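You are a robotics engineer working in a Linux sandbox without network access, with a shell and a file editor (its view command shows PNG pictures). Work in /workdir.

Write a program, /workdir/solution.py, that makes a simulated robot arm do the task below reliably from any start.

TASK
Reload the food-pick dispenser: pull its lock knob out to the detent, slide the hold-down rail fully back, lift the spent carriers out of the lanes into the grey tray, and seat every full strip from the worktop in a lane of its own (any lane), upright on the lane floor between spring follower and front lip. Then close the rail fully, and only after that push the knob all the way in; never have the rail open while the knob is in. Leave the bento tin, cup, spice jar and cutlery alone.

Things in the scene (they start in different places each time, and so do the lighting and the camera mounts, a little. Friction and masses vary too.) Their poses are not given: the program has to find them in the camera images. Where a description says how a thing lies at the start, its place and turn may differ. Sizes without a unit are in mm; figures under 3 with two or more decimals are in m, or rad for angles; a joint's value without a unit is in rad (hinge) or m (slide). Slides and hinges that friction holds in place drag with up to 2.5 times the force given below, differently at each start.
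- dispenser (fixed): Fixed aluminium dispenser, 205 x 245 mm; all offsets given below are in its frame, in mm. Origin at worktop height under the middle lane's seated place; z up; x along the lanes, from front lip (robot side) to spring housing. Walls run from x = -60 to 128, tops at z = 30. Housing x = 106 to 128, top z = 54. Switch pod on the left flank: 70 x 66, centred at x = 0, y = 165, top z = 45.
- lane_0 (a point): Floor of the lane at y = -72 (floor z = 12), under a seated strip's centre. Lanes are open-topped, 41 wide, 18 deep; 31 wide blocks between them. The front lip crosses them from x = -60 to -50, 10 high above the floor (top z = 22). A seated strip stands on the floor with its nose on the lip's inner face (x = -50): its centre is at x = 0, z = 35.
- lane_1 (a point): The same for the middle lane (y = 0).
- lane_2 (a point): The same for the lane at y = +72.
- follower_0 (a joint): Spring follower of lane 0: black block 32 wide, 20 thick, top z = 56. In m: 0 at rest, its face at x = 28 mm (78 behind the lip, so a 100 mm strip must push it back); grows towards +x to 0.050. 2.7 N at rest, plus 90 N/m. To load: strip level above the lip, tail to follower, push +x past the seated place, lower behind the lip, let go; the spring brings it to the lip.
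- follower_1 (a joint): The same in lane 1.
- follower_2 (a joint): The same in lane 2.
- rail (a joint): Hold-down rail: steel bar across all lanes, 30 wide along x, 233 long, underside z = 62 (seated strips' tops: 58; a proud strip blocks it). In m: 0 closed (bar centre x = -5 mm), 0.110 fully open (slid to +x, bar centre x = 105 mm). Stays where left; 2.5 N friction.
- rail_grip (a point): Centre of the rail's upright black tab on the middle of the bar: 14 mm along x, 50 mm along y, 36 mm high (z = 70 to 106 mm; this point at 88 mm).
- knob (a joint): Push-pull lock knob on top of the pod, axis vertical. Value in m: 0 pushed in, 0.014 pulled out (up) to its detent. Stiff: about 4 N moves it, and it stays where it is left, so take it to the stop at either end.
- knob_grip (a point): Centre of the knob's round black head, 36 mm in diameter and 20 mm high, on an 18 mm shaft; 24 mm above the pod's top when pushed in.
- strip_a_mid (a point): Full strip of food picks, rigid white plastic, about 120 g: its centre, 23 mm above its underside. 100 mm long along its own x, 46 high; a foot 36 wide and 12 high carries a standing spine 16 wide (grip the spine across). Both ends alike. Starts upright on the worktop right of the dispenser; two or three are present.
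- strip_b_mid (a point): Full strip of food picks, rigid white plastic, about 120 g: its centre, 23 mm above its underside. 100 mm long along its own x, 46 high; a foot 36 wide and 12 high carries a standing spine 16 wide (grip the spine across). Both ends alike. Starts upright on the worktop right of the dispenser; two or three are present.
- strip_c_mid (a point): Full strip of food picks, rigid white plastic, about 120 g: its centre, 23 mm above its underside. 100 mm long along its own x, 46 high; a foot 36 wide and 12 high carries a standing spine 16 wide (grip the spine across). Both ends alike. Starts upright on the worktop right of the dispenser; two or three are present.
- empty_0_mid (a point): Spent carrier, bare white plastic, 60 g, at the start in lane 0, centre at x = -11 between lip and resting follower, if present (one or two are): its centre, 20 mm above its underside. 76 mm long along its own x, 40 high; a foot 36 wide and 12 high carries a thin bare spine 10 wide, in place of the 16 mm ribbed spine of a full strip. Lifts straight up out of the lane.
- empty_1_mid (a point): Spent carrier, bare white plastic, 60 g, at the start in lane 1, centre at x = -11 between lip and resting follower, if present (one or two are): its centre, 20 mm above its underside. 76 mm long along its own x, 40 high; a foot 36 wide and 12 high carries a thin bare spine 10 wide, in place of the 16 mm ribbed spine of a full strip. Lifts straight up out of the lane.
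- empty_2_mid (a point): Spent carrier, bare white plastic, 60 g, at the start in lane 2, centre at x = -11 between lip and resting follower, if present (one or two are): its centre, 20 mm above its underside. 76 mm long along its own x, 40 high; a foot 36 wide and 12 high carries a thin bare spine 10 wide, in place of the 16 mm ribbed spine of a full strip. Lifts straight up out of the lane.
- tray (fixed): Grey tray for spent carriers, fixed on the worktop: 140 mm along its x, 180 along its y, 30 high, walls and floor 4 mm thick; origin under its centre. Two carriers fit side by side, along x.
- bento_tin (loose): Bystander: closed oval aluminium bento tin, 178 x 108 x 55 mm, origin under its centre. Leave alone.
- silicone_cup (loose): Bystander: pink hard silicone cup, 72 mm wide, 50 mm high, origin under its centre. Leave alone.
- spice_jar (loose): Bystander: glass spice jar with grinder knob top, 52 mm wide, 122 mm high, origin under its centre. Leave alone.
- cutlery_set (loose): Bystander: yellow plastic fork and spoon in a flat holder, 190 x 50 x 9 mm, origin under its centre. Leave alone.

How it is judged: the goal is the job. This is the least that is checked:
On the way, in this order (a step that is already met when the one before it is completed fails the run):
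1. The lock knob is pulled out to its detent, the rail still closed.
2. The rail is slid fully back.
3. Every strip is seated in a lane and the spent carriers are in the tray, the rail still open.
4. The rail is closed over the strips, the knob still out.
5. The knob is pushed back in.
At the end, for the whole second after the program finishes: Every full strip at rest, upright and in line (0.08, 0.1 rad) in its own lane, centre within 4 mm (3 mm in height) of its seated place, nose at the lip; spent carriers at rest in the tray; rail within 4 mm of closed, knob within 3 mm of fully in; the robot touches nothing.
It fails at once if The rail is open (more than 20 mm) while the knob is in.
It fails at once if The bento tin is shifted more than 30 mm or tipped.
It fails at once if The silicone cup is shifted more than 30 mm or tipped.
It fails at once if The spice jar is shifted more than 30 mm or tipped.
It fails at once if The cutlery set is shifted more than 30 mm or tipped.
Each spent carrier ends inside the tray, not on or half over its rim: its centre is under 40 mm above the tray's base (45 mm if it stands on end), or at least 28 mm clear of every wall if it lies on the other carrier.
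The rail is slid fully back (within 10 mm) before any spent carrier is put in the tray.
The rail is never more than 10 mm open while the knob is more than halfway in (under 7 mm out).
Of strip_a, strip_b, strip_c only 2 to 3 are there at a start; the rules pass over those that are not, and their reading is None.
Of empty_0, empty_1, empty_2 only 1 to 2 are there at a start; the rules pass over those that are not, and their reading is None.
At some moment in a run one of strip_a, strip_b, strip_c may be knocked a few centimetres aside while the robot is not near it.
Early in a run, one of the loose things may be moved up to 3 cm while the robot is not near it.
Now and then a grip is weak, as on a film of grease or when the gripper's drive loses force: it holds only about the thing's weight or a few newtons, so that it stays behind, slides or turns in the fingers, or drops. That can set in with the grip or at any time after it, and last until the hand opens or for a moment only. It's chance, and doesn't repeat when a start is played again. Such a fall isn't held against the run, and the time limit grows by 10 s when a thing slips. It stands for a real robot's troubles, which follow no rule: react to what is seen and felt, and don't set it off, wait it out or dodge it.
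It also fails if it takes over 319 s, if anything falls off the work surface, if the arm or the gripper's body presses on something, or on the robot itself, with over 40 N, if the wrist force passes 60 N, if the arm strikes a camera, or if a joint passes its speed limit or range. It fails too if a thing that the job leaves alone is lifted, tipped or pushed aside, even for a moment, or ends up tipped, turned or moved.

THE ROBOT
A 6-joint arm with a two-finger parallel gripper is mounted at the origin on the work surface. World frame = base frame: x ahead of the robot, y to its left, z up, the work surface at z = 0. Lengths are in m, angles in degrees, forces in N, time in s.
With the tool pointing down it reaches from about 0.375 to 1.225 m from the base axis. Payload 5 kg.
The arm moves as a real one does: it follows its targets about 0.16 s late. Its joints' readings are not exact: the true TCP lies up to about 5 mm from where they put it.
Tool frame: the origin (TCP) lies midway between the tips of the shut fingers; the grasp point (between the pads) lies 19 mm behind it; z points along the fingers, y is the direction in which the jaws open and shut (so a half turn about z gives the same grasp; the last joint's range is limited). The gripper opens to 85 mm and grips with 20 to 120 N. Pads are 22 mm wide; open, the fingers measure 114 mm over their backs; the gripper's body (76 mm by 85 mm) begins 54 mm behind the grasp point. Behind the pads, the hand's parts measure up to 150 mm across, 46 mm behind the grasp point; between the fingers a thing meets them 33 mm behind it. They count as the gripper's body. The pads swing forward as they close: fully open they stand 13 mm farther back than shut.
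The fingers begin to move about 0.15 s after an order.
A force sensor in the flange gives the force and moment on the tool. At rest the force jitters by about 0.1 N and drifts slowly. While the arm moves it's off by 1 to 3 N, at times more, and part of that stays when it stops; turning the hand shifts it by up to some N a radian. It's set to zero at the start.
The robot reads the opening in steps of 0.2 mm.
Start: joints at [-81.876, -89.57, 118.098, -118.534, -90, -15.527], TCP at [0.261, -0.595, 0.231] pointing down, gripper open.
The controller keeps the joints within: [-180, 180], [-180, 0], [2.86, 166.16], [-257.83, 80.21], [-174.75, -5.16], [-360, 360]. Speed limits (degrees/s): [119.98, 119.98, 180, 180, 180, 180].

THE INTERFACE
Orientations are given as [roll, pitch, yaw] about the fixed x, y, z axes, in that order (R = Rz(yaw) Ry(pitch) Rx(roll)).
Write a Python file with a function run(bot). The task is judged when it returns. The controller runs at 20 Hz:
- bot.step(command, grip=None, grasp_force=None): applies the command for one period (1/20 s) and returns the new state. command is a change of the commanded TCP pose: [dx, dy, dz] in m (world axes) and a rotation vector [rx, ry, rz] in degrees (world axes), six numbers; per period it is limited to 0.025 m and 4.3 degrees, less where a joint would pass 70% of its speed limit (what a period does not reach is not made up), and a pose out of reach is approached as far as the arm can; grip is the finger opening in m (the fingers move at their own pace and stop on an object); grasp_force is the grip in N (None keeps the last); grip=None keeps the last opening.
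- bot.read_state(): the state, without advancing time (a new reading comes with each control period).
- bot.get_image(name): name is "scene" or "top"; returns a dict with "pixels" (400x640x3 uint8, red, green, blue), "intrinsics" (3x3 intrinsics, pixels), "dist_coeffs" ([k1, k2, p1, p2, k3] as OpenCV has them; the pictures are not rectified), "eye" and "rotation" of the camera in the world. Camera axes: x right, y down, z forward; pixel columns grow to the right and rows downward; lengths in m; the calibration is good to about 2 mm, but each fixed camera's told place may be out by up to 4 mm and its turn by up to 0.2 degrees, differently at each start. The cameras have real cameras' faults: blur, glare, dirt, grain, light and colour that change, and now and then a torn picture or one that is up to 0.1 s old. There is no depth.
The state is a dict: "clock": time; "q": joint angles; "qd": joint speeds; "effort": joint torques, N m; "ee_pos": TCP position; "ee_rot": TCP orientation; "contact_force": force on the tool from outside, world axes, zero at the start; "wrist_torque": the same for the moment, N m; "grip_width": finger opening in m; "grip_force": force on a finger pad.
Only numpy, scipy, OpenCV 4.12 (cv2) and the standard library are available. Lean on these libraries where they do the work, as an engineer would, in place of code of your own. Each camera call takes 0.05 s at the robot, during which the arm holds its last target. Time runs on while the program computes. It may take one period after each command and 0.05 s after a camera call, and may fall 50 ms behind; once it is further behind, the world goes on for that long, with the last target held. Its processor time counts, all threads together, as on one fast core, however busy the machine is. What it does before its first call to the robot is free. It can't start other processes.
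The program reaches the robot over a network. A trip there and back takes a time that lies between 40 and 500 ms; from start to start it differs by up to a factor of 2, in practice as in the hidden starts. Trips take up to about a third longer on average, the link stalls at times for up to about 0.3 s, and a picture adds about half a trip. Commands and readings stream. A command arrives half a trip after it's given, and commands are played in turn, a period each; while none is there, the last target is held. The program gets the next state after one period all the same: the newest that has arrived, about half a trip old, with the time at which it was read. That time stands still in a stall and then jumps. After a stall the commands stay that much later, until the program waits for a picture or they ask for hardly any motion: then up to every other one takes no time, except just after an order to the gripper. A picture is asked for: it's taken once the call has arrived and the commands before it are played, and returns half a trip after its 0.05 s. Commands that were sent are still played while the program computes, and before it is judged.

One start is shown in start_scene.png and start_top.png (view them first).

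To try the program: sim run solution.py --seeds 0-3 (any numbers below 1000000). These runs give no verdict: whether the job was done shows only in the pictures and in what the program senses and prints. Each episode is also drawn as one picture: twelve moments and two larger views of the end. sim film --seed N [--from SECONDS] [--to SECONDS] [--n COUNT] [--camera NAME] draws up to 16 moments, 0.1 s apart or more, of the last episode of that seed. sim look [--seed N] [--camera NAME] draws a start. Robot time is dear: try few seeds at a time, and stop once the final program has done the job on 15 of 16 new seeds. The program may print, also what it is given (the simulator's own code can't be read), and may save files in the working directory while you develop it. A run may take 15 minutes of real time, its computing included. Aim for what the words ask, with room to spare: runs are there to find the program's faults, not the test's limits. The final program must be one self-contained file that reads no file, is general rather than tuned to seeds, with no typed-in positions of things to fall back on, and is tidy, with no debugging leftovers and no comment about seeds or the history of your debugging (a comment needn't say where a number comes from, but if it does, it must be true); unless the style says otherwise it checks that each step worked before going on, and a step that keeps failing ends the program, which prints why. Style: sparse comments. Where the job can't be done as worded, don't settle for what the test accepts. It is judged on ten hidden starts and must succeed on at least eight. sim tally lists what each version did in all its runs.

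View /workdir/start_scene.png

View /workdir/start_top.png

```bash
cd /workdir; ls -la; sim --help; sim run --help; sim look --help; sim film --help; nproc; python3 -V; python3 -c "import matplotlib"
```

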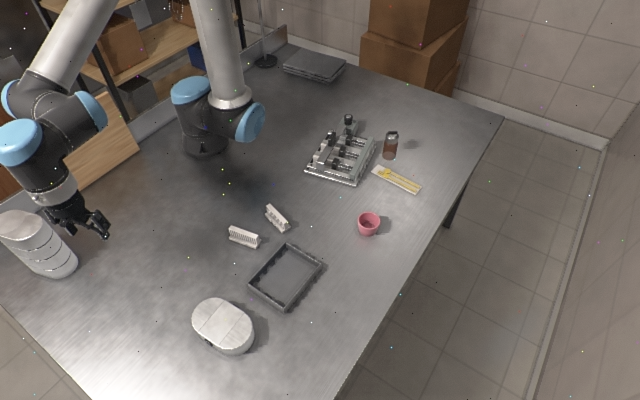

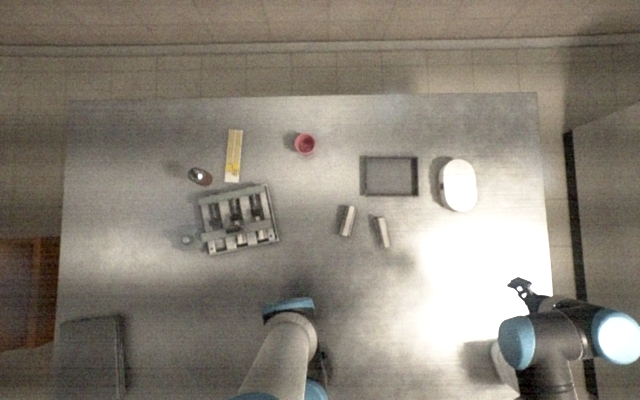

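```text
total 692
drwxr-xr-x  3 agent agent   4096 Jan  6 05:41 .
drwxr-xr-x 23 root  root    4096 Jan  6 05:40 ..
drwxr-xr-x  2 agent agent   4096 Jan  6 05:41 pics
-rw-r--r--  1 agent agent 333817 Jan  1  1970 start_scene.png
-rw-r--r--  1 agent agent 357299 Jan  1  1970 start_top.png
usage: sim [-h] {run,look,film,tally} ...

positional arguments:
  {run,look,film,tally}

options:
  -h, --help            show this help message and exit
usage: sim run [-h] [--seeds SEEDS] [--film] program

positional arguments:
  program

options:
  -h, --help     show this help message and exit
  --seeds SEEDS
  --film
usage: sim look [-h] [--seed SEED] [--camera CAMERA]

options:
  -h, --help       show this help message and exit
  --seed SEED
  --camera CAMERA
usage: sim film [-h] [--seed SEED] [--from START] [--to STOP] [--n N]
                [--camera CAMERA]

options:
  -h, --help       show this help message and exit
  --seed SEED
  --from START
  --to STOP
  --n N
  --camera CAMERA
4
Python 3.13.15
Traceback (most recent call last):
  File "<string>", line 1, in <module>
    import matplotlib
ModuleNotFoundError: No module named 'matplotlib'
```

```bash
cd /workdir; mkdir -p data; cat > cap.py <<'E'
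import numpy as np, pickle, os, time
def run(bot):
    s=bot.read_state(); print(s)
    d={'state':s,'top':[],'scene':[]}
    for i in range(6):
        for c in ('top','scene'):
            d[c].append(bot.get_image(c))
    print(bot.step([0]*6)['clock'])
    for c in ('top','scene'):
        print({k:v for k,v in d[c][0].items() if k!='pixels'})
    pickle.dump(d,open('/workdir/data/cap_%d.pkl'%time.time_ns(),'wb'))
E
time sim run cap.py --seeds 0-1; ls data pics; sim look --seed 2; sim tally
```

```text
seed 0: ran (3.78 s)
  peaks (forces smoothed over 0.04 s; joint_speed as a share of its limit): {'wrist_N': 0.03, 'joint_speed': 0.0}
  printed:
    {'clock': 0.0, 'q': array([ -81.87576547,  -89.57053181,  118.09823925, -118.53347875,
            -90.00012757,  -15.52740072]), 'qd': array([ 0.03309771, -0.01491002, -0.08600072, -0.00858793, -0.04521283,
           -0.00537149]), 'effort': array([ 1.61339022e-02, -4.20871749e+01, -4.14381499e+01, -4.13770303e+00,
            9.51127026e-03,  7.80895953e-03]), 'ee_pos': array([ 0.26076133, -0.59542163,  0.23134458]), 'ee_rot': array([ 1.79998332e+02, -5.52651742e-03, -6.63483647e+01]), 'contact_force': array([0., 0., 0.]), 'wrist_torque': array([-2.94395146e-05, -4.14223376e-04,  2.50568028e-04]), 'grip_force': 0.0, 'grip_width': 0.085376}
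    2.375
    {'intrinsics': array([[352.73333333,   0.        , 319.5       ],
           [  0.        , 352.73333333, 199.5       ],
           [  0.        ,   0.        ,   1.        ]]), 'dist_coeffs': array([-0.05,  0.06,  0.  ,  0.  ,  0.  ]), 'eye': array([ 0.42659017, -0.06570474,  1.22483413]), 'rotation': array([-1.72548995e+02, -6.16490455e-03, -8.92869406e+01])}
    {'intrinsics': array([[391.31,   0.  , 316.67],
           [  0.  , 390.74, 197.13],
           [  0.  ,   0.  ,   1.  ]]), 'dist_coeffs': array([-0.05383,  0.0624 ,  0.00013,  0.00065, -0.02057]), 'eye': array([ 1.05952662, -0.73807041,  1.03818557]), 'rotation': array([-139.30372952,   -0.20881479,   36.40111167])}
seed 1: ran (4.08 s)
  peaks (forces smoothed over 0.04 s; joint_speed as a share of its limit): {'wrist_N': 0.03, 'joint_speed': 0.0}
  printed:
    {'clock': 0.0, 'q': array([ -81.87564977,  -89.57042577,  118.09807789, -118.53359392,
            -90.00009489,  -15.52709468]), 'qd': array([-0.00606417,  0.01269637, -0.07764816,  0.01262456,  0.06376245,
            0.04404181]), 'effort': array([ 2.04370721e-02, -4.21131962e+01, -4.14283286e+01, -4.13475609e+00,
            3.14392663e-02,  1.83505489e-02]), 'ee_pos': array([ 0.26076302, -0.59542331,  0.23134542]), 'ee_rot': array([ 1.79998318e+02, -5.69954436e-03, -6.63485550e+01]), 'contact_force': array([0., 0., 0.]), 'wrist_torque': array([0.00480108, 0.00320054, 0.0018091 ]), 'grip_force': 0.0, 'grip_width': 0.085376}
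    2.6667
    {'intrinsics': array([[352.73333333,   0.        , 319.5       ],
           [  0.        , 352.73333333, 199.5       ],
           [  0.        ,   0.        ,   1.        ]]), 'dist_coeffs': array([-0.05,  0.06,  0.  ,  0.  ,  0.  ]), 'eye': array([ 0.42842328, -0.04578374,  1.20830984]), 'rotation': array([-172.33773161,   -1.56577172,  -89.18912229])}
    {'intrinsics': array([[391.31,   0.  , 316.67],
           [  0.  , 390.74, 197.13],
           [  0.  ,   0.  ,   1.  ]]), 'dist_coeffs': array([-0.05383,  0.0624 ,  0.00013,  0.00065, -0.02057]), 'eye': array([ 1.04281224, -0.71790654,  1.04053904]), 'rotation': array([-141.06703424,    0.69984461,   33.97249304])}
seed 0 drawn, picture: /workdir/pics/film_2_0.png
seed 1 drawn, picture: /workdir/pics/film_2_1.png
2 run
data:
cap_1799214912118418834.pkl
cap_1799214912346074757.pkl

pics:
film_2_0.png
film_2_1.png
picture: /workdir/pics/look_1.png
version 1, cap.py: 2 runs, on seeds 0-1; peak wrist force 0 N, highest fall 0 mm, largest shift of a thing to be left alone 0 mm
The program as it stands hasn't run.

real	0m6.958s
user	0m0.023s
sys	0m0.004s
```

View /workdir/pics/look_1.png

View /workdir/pics/film_2_0.png

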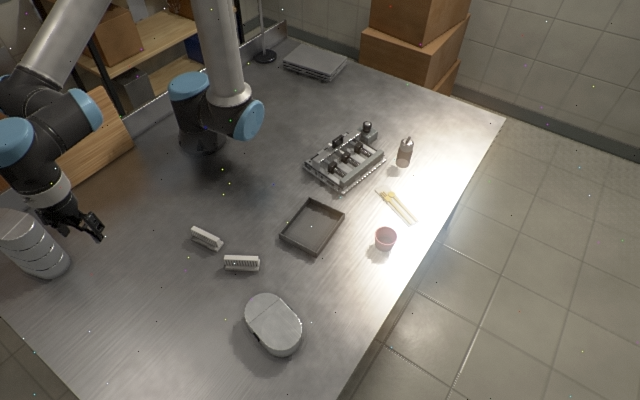

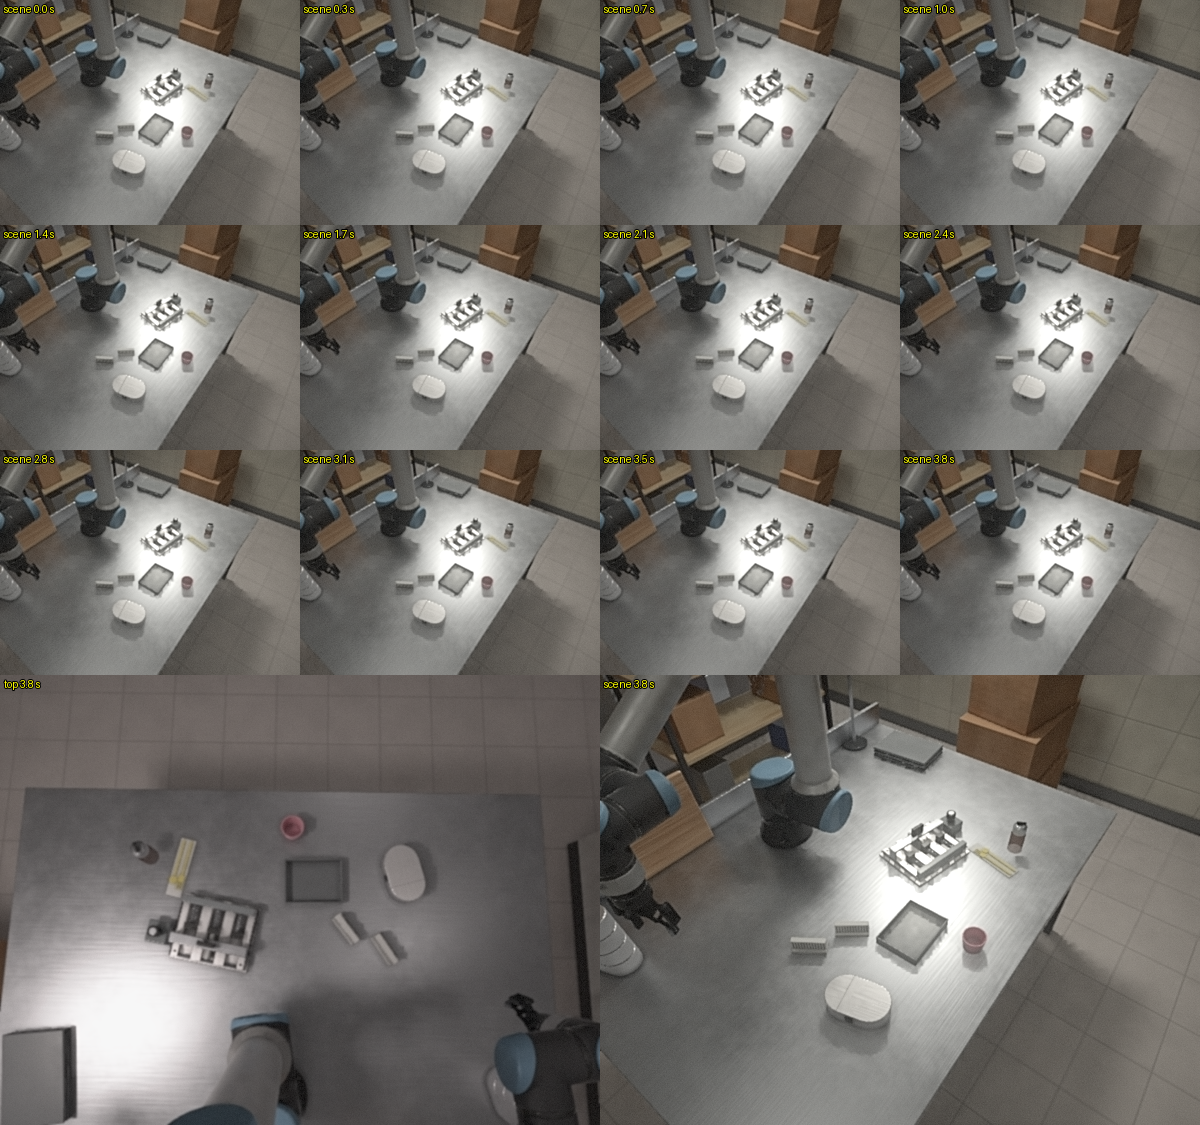

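```bash
cd /workdir; ls data; i=0; for f in $(ls data/cap_*.pkl); do python3 - "$f" <<'E'
import pickle,sys,os
d=pickle.load(open(sys.argv[1],'rb'))
s=0 if abs(d['top'][0]['eye'][1]+0.0657)<1e-3 else 1
os.rename(sys.argv[1],'data/s%d.pkl'%s)
E
done
sed -i '/print(/d; s/^    for c in (.top.,.scene.):$//' cap.py; sed -i 's/^def run(bot):/def run(bot):\n    s=bot.read_state()/' cap.py; cat cap.py
for s in $(seq 2 23); do sim run cap.py --seeds $s | head -1; mv data/cap_*.pkl data/s$s.pkl; done
```

```text
cap_1799214912118418834.pkl
cap_1799214912346074757.pkl
import numpy as np, pickle, os, time
def run(bot):
    s=bot.read_state()
    d={'state':s,'top':[],'scene':[]}
    for i in range(6):
        for c in ('top','scene'):
            d[c].append(bot.get_image(c))

    pickle.dump(d,open('/workdir/data/cap_%d.pkl'%time.time_ns(),'wb'))
seed 2: ran (4.32 s)
seed 3: ran (3.82 s)
seed 4: ran (3.57 s)
seed 5: ran (4.04 s)
seed 6: ran (3.63 s)
seed 7: ran (4.23 s)
seed 8: ran (4.83 s)
seed 9: ran (3.55 s)
seed 10: ran (4.58 s)
seed 11: ran (4.03 s)
seed 12: ran (4.53 s)
seed 13: ran (4.02 s)
seed 14: ran (3.48 s)
seed 15: ran (4.43 s)
seed 16: ran (3.79 s)
seed 17: ran (4.2 s)
seed 18: ran (4.06 s)
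seed 19: ran (4.23 s)
seed 20: ran (3.93 s)
seed 21: ran (3.67 s)
seed 22: ran (4.34 s)
seed 23: ran (3.98 s)
```

```bash
cd /workdir; cat > util.py <<'E'
import numpy as np, cv2, pickle
from scipy.spatial.transform import Rotation as Rot
def load(s): return pickle.load(open(f'/workdir/data/s{s}.pkl','rb'))
def proj(im,P):
    R=Rot.from_euler('xyz',im['rotation'],degrees=True).as_matrix()
    return cv2.projectPoints((np.asarray(P,float).reshape(-1,3)-im['eye'])@R,np.zeros(3),np.zeros(3),im['intrinsics'],im['dist_coeffs'])[0][:,0]
def med(d,c): return np.median([i['pixels'] for i in d[c]],0).astype(np.uint8)[...,::-1].copy()
def grid(ims,n):
    ims=list(ims)
    while len(ims)%n: ims.append(ims[0]*0)
    return np.vstack([np.hstack(ims[i:i+n]) for i in range(0,len(ims),n)])
E
python3 - <<'E'
from util import *
for c,(x0,x1,y0,y1) in dict(top=(140,500,100,300),scene=(150,460,90,360)).items():
  for k in range(2):
    ims=[]
    for s in range(12*k,12*k+12):
        im=cv2.resize(med(load(s),c)[y0:y1,x0:x1],None,fx=1.6,fy=1.6,interpolation=cv2.INTER_CUBIC)
        cv2.putText(im,str(s),(5,20),0,.7,(0,255,255),2); ims.append(im)
    cv2.imwrite(f'pics/all_{c}{k}.png',grid(ims,3 if c=='top' else 4))
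E
```

View /workdir/pics/all_top0.png

View /workdir/pics/all_scene0.png

View /workdir/pics/all_top1.png

View /workdir/pics/all_scene1.png

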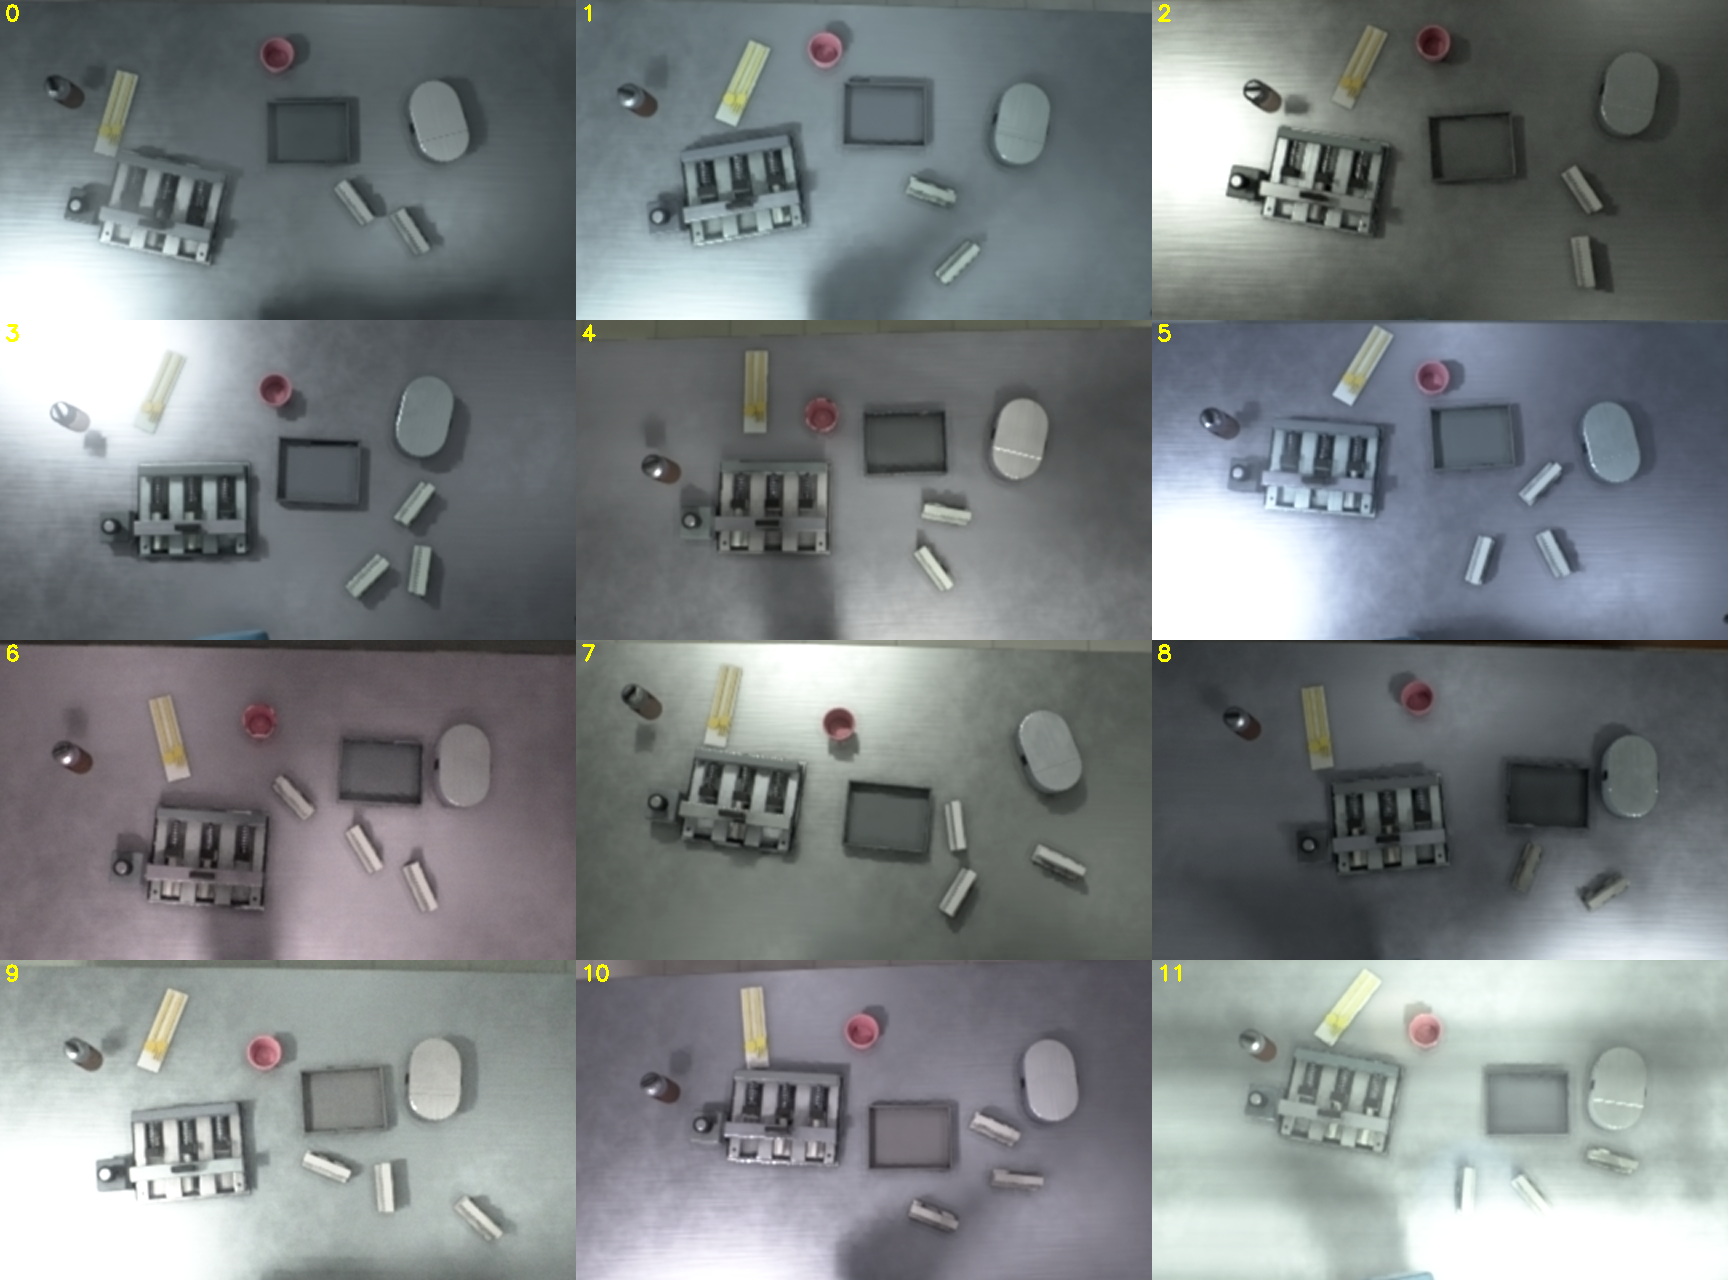

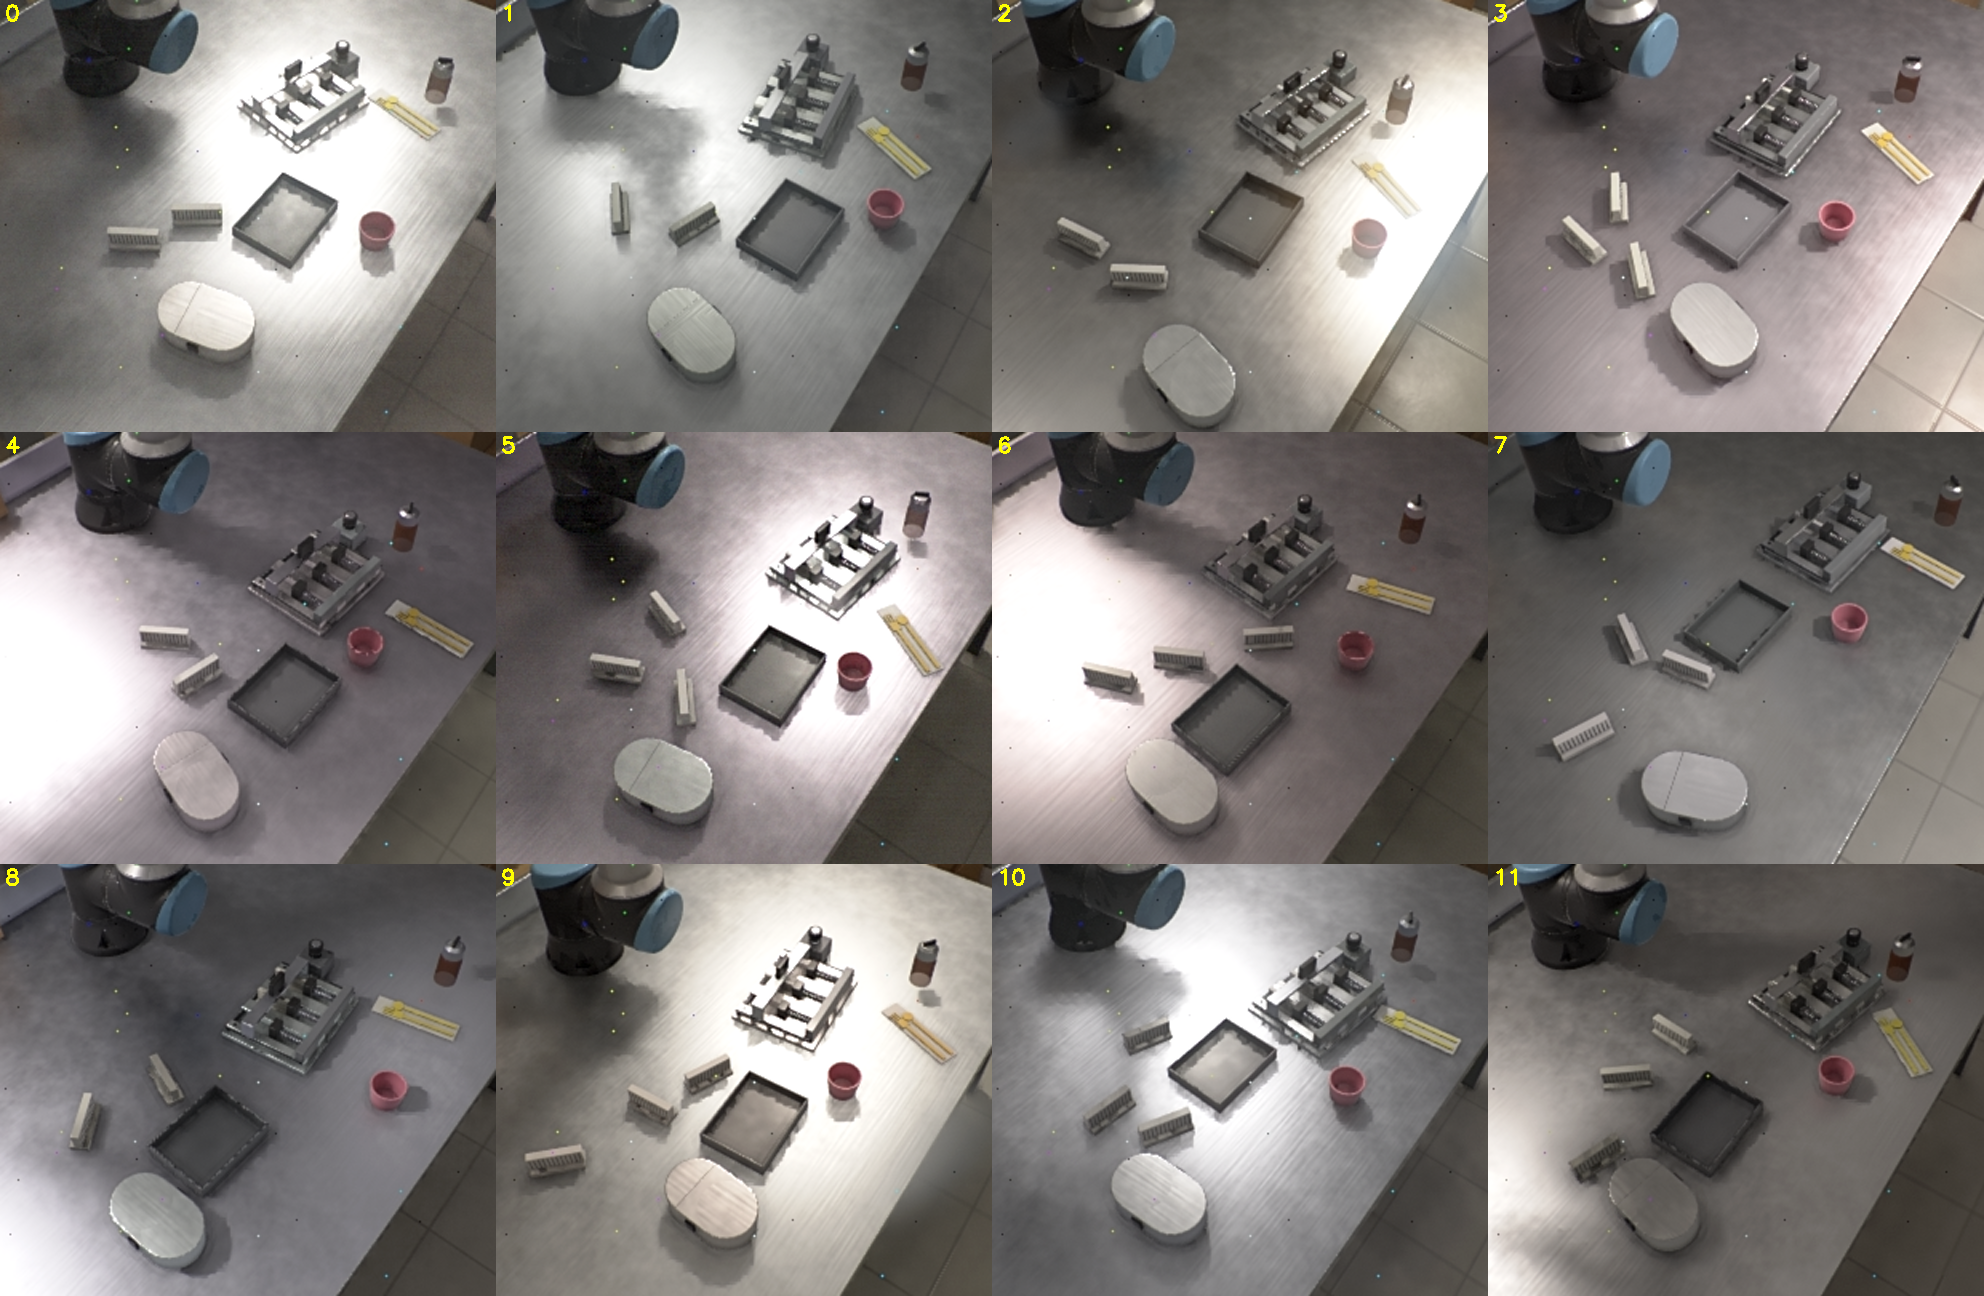

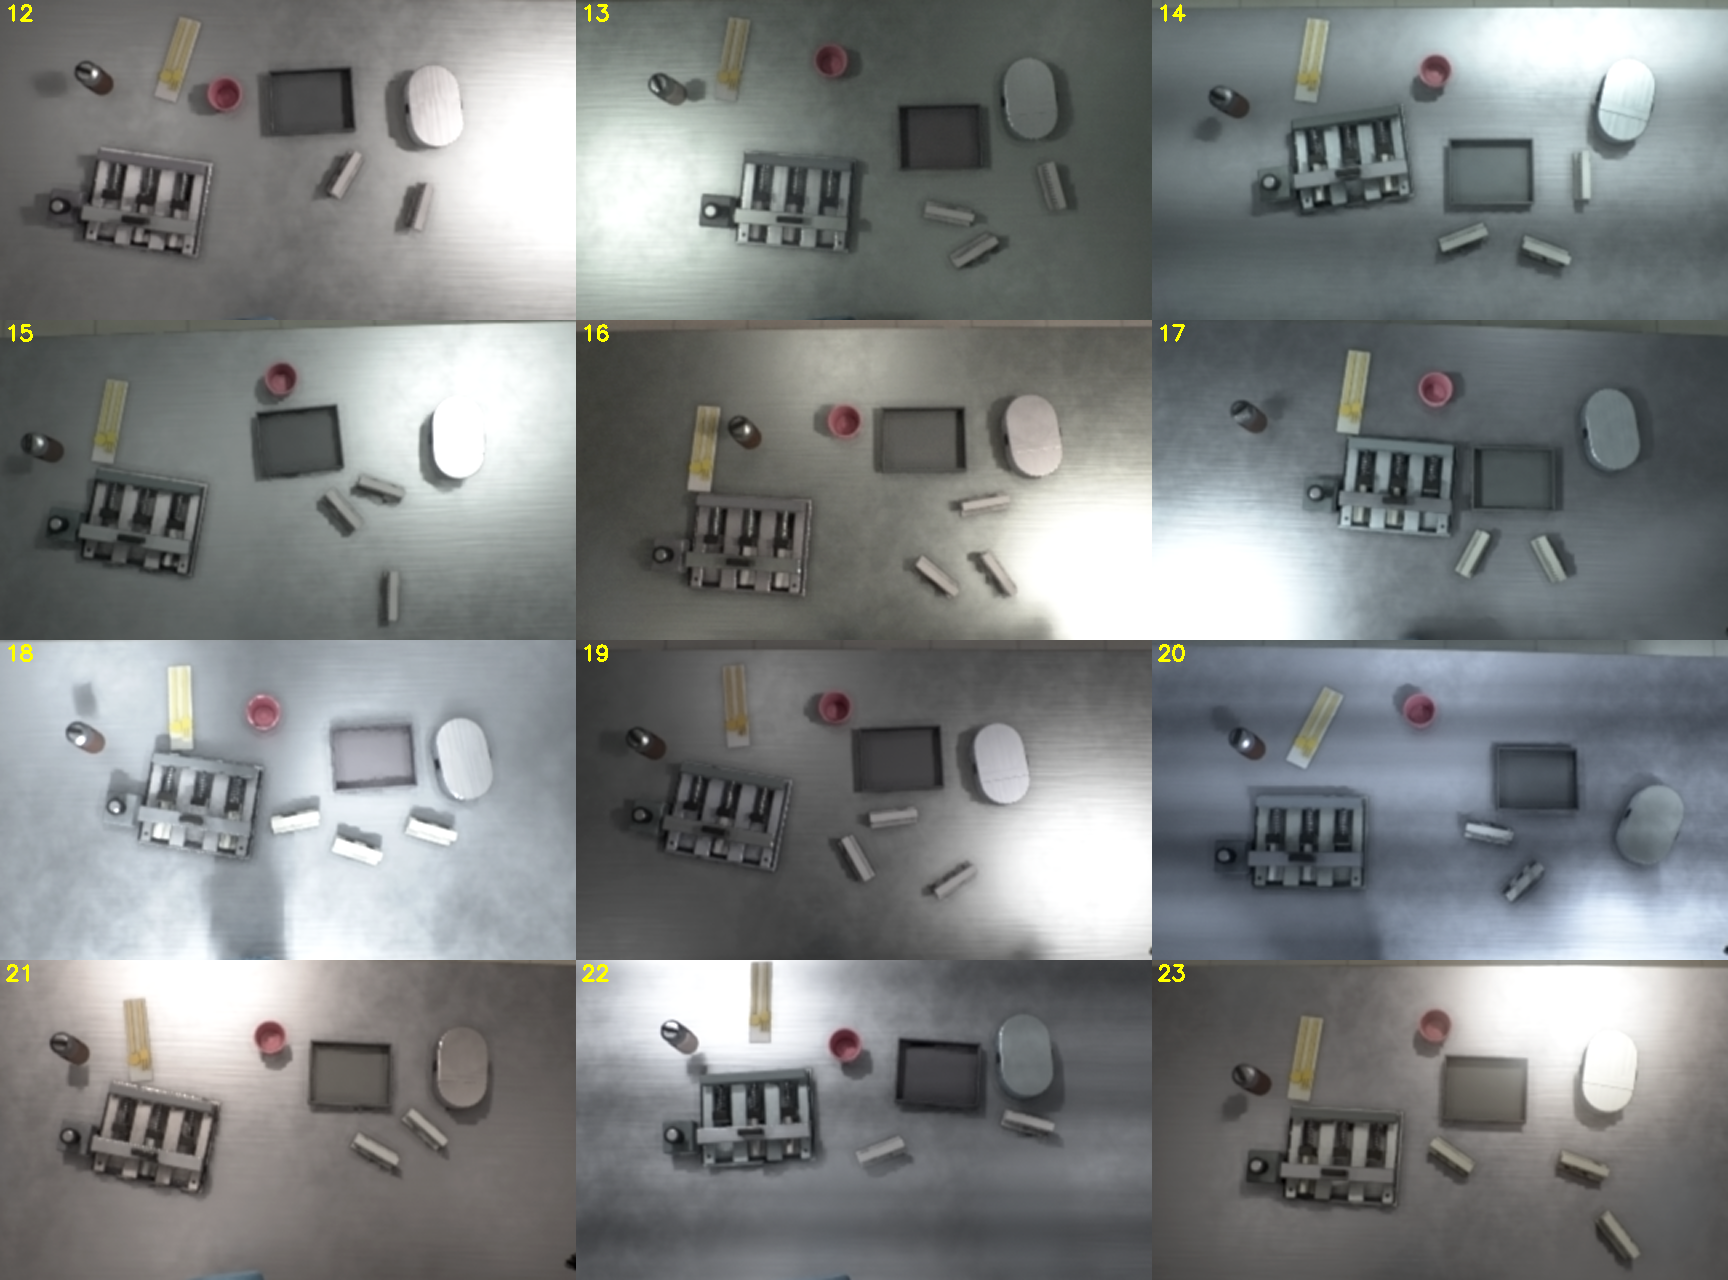

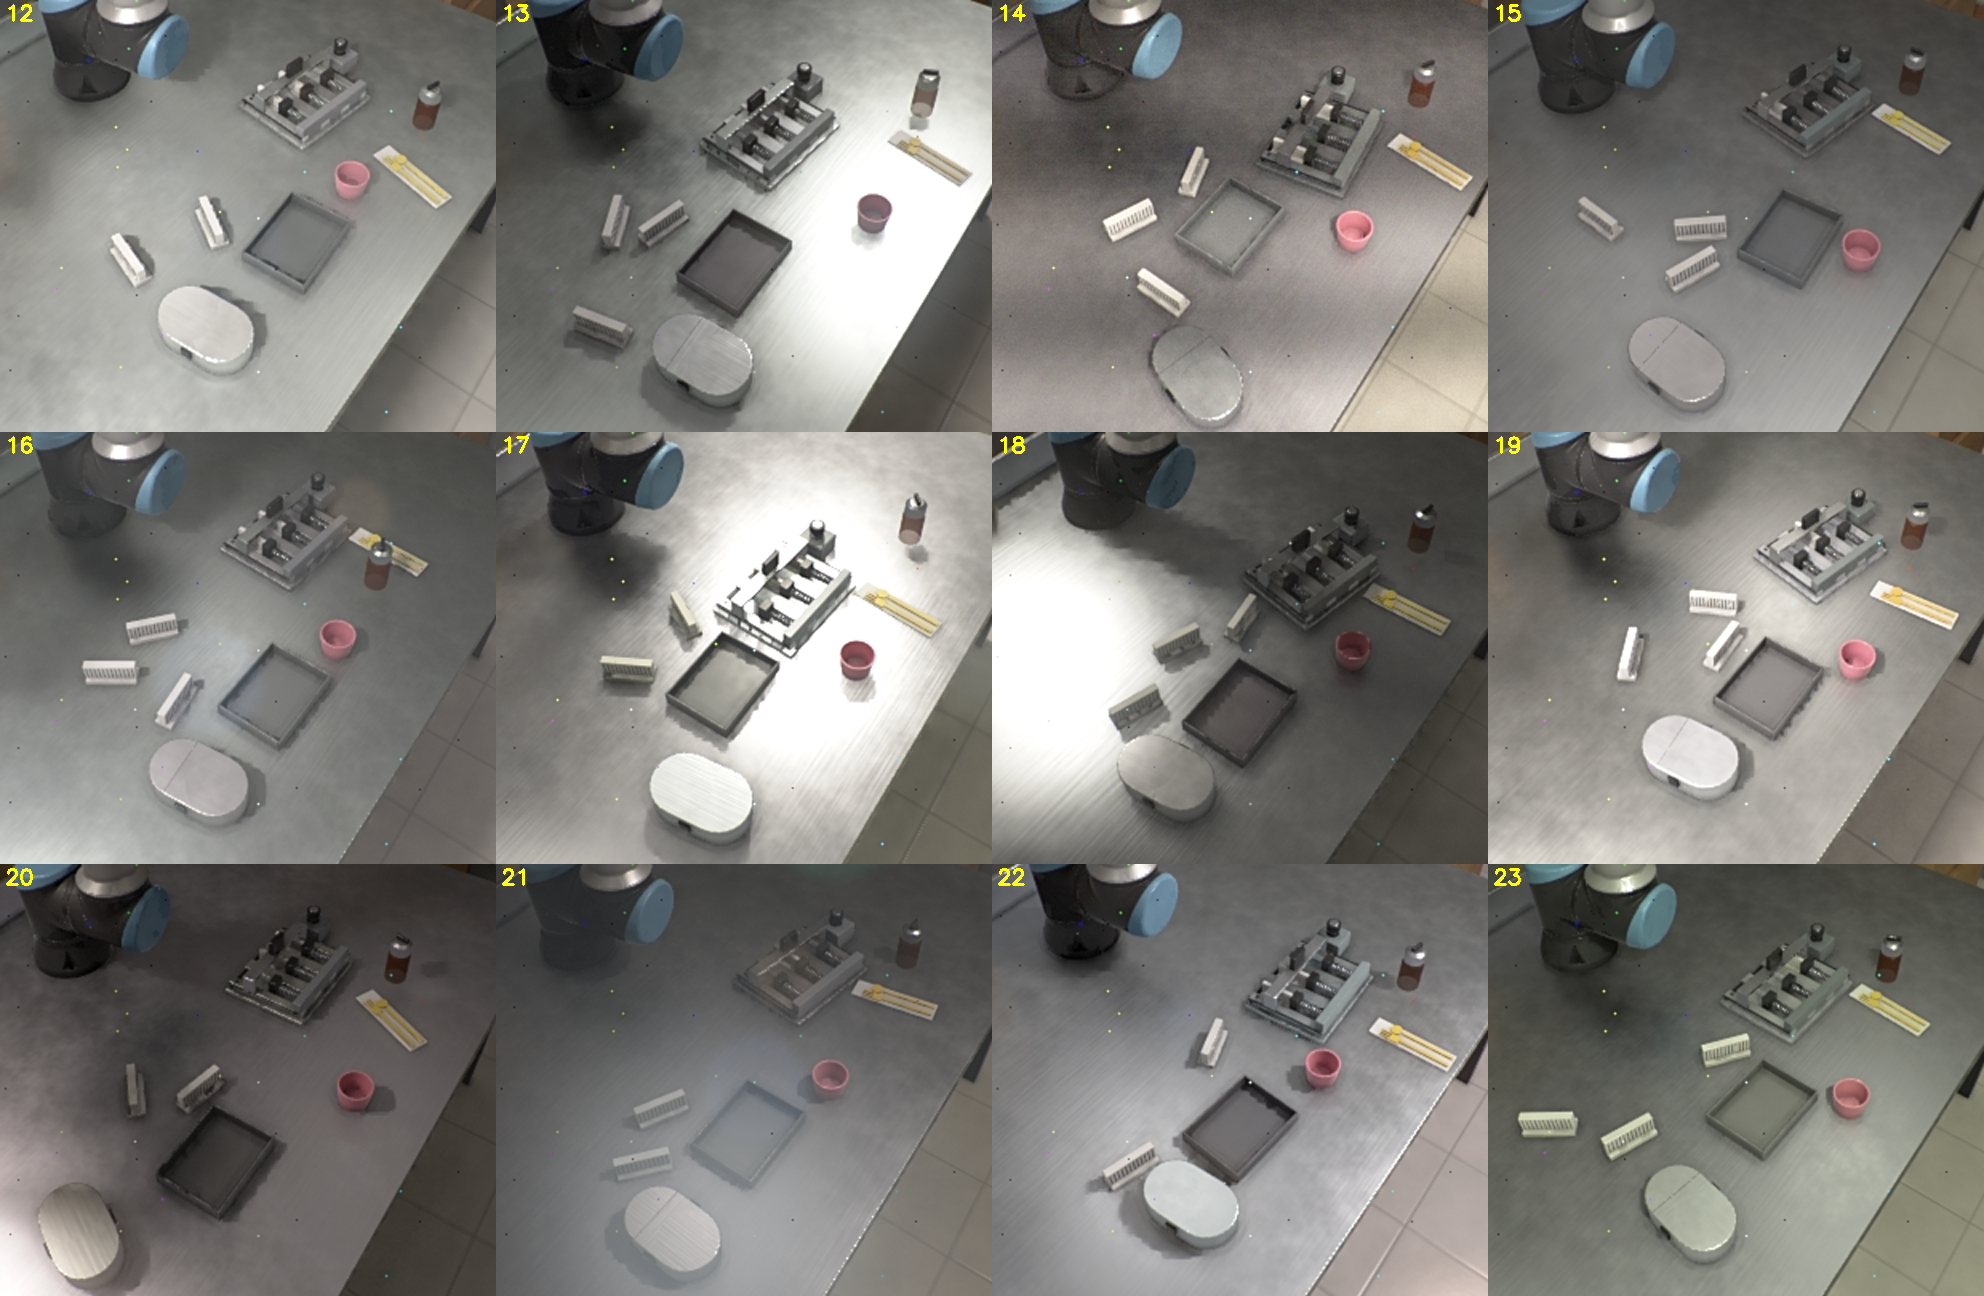

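```bash
cd /workdir; python3 - <<'E'
from util import *
ims=[]
for s,c,x,y in [(3,'top',250,217),(9,'top',252,220),(22,'top',248,198),(3,'scene',330,160),(22,'scene',348,162),(19,'scene',358,160)]:
    d=load(s); m=np.mean([i['pixels'] for i in d[c]],0)[...,::-1][y-50:y+50,x-55:x+55]
    m=np.clip((m-m.min())/(np.percentile(m,99)-m.min()),0,1)**.8*255
    ims.append(cv2.resize(m,None,fx=6,fy=6,interpolation=cv2.INTER_CUBIC).clip(0,255).astype(np.uint8))
cv2.imwrite('pics/z.png',grid(ims,3))
for s in range(24):
    d=load(s); print(s,[ (c,np.round([i['pixels'].mean() for i in d[c]]), round(float(np.median(np.std([i['pixels'].mean(2) for i in d[c]],0))),1)) for c in ('top','scene')])
E
```

View /workdir/pics/z.png

```text
0 [('top', array([94., 94., 94., 94., 94., 94.]), 0.4), ('scene', array([114., 114., 112., 112., 114., 114.]), 7.3)]
1 [('top', array([112., 112., 112., 112., 112., 112.]), 0.4), ('scene', array([96., 97., 97., 96., 97., 97.]), 2.2)]
2 [('top', array([78., 78., 78., 78., 78., 78.]), 1.6), ('scene', array([109., 109., 109., 109., 109., 109.]), 1.7)]
3 [('top', array([94., 94., 94., 94., 94., 94.]), 0.6), ('scene', array([123., 123., 123., 122., 123., 123.]), 2.1)]
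4 [('top', array([101., 101., 102., 102., 102., 101.]), 2.8), ('scene', array([114., 114., 114., 113., 113., 114.]), 2.3)]
5 [('top', array([118., 118., 118., 118., 118., 118.]), 0.4), ('scene', array([101., 100., 100., 101., 101., 100.]), 3.4)]
6 [('top', array([96., 96., 95., 96., 96., 96.]), 3.3), ('scene', array([94., 94., 94., 94., 94., 94.]), 1.6)]
7 [('top', array([97., 97., 97., 97., 97., 97.]), 0.5), ('scene', array([96., 96., 97., 96., 96., 97.]), 1.0)]
8 [('top', array([79., 78., 79., 78., 78., 79.]), 3.9), ('scene', array([110., 110., 110., 110., 110., 110.]), 0.8)]
9 [('top', array([149., 149., 149., 149., 149., 149.]), 2.6), ('scene', array([108., 108., 108., 108., 108., 108.]), 1.0)]
10 [('top', array([117., 117., 117., 117., 117., 117.]), 0.6), ('scene', array([100., 100., 100., 100., 100., 100.]), 1.0)]
11 [('top', array([177., 179., 177., 176., 179., 178.]), 16.5), ('scene', array([93., 93., 93., 93., 93., 93.]), 0.9)]
12 [('top', array([101., 101., 101., 101., 101., 101.]), 0.5), ('scene', array([131., 132., 131., 131., 131., 131.]), 1.1)]
13 [('top', array([76., 76., 76., 76., 76., 76.]), 1.3), ('scene', array([98., 98., 98., 98., 98., 98.]), 1.0)]
14 [('top', array([96., 96., 96., 96., 95., 95.]), 2.5), ('scene', array([124., 124., 124., 125., 125., 125.]), 5.0)]
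15 [('top', array([90., 90., 90., 90., 90., 90.]), 0.5), ('scene', array([100., 101., 101., 100., 100., 101.]), 1.8)]
16 [('top', array([102., 102., 102., 102., 102., 102.]), 1.4), ('scene', array([118., 118., 118., 118., 118., 118.]), 1.4)]
17 [('top', array([110., 109., 110., 108., 108., 107.]), 2.4), ('scene', array([130., 131., 131., 131., 131., 131.]), 1.7)]
18 [('top', array([170., 170., 170., 170., 170., 170.]), 0.6), ('scene', array([90., 95., 93., 93., 92., 90.]), 4.8)]
19 [('top', array([79., 79., 79., 79., 79., 79.]), 0.4), ('scene', array([132., 133., 132., 132., 132., 132.]), 1.3)]
20 [('top', array([108., 110., 105., 110., 104., 110.]), 15.3), ('scene', array([85., 85., 84., 84., 85., 85.]), 1.0)]
21 [('top', array([89., 89., 89., 90., 89., 89.]), 0.8), ('scene', array([88., 88., 88., 88., 88., 88.]), 0.9)]
22 [('top', array([93., 93., 93., 93., 95., 95.]), 10.5), ('scene', array([123., 123., 123., 123., 123., 123.]), 0.8)]
23 [('top', array([79., 79., 79., 79., 79., 79.]), 0.4), ('scene', array([101., 101., 101., 101., 101., 101.]), 1.4)]
```

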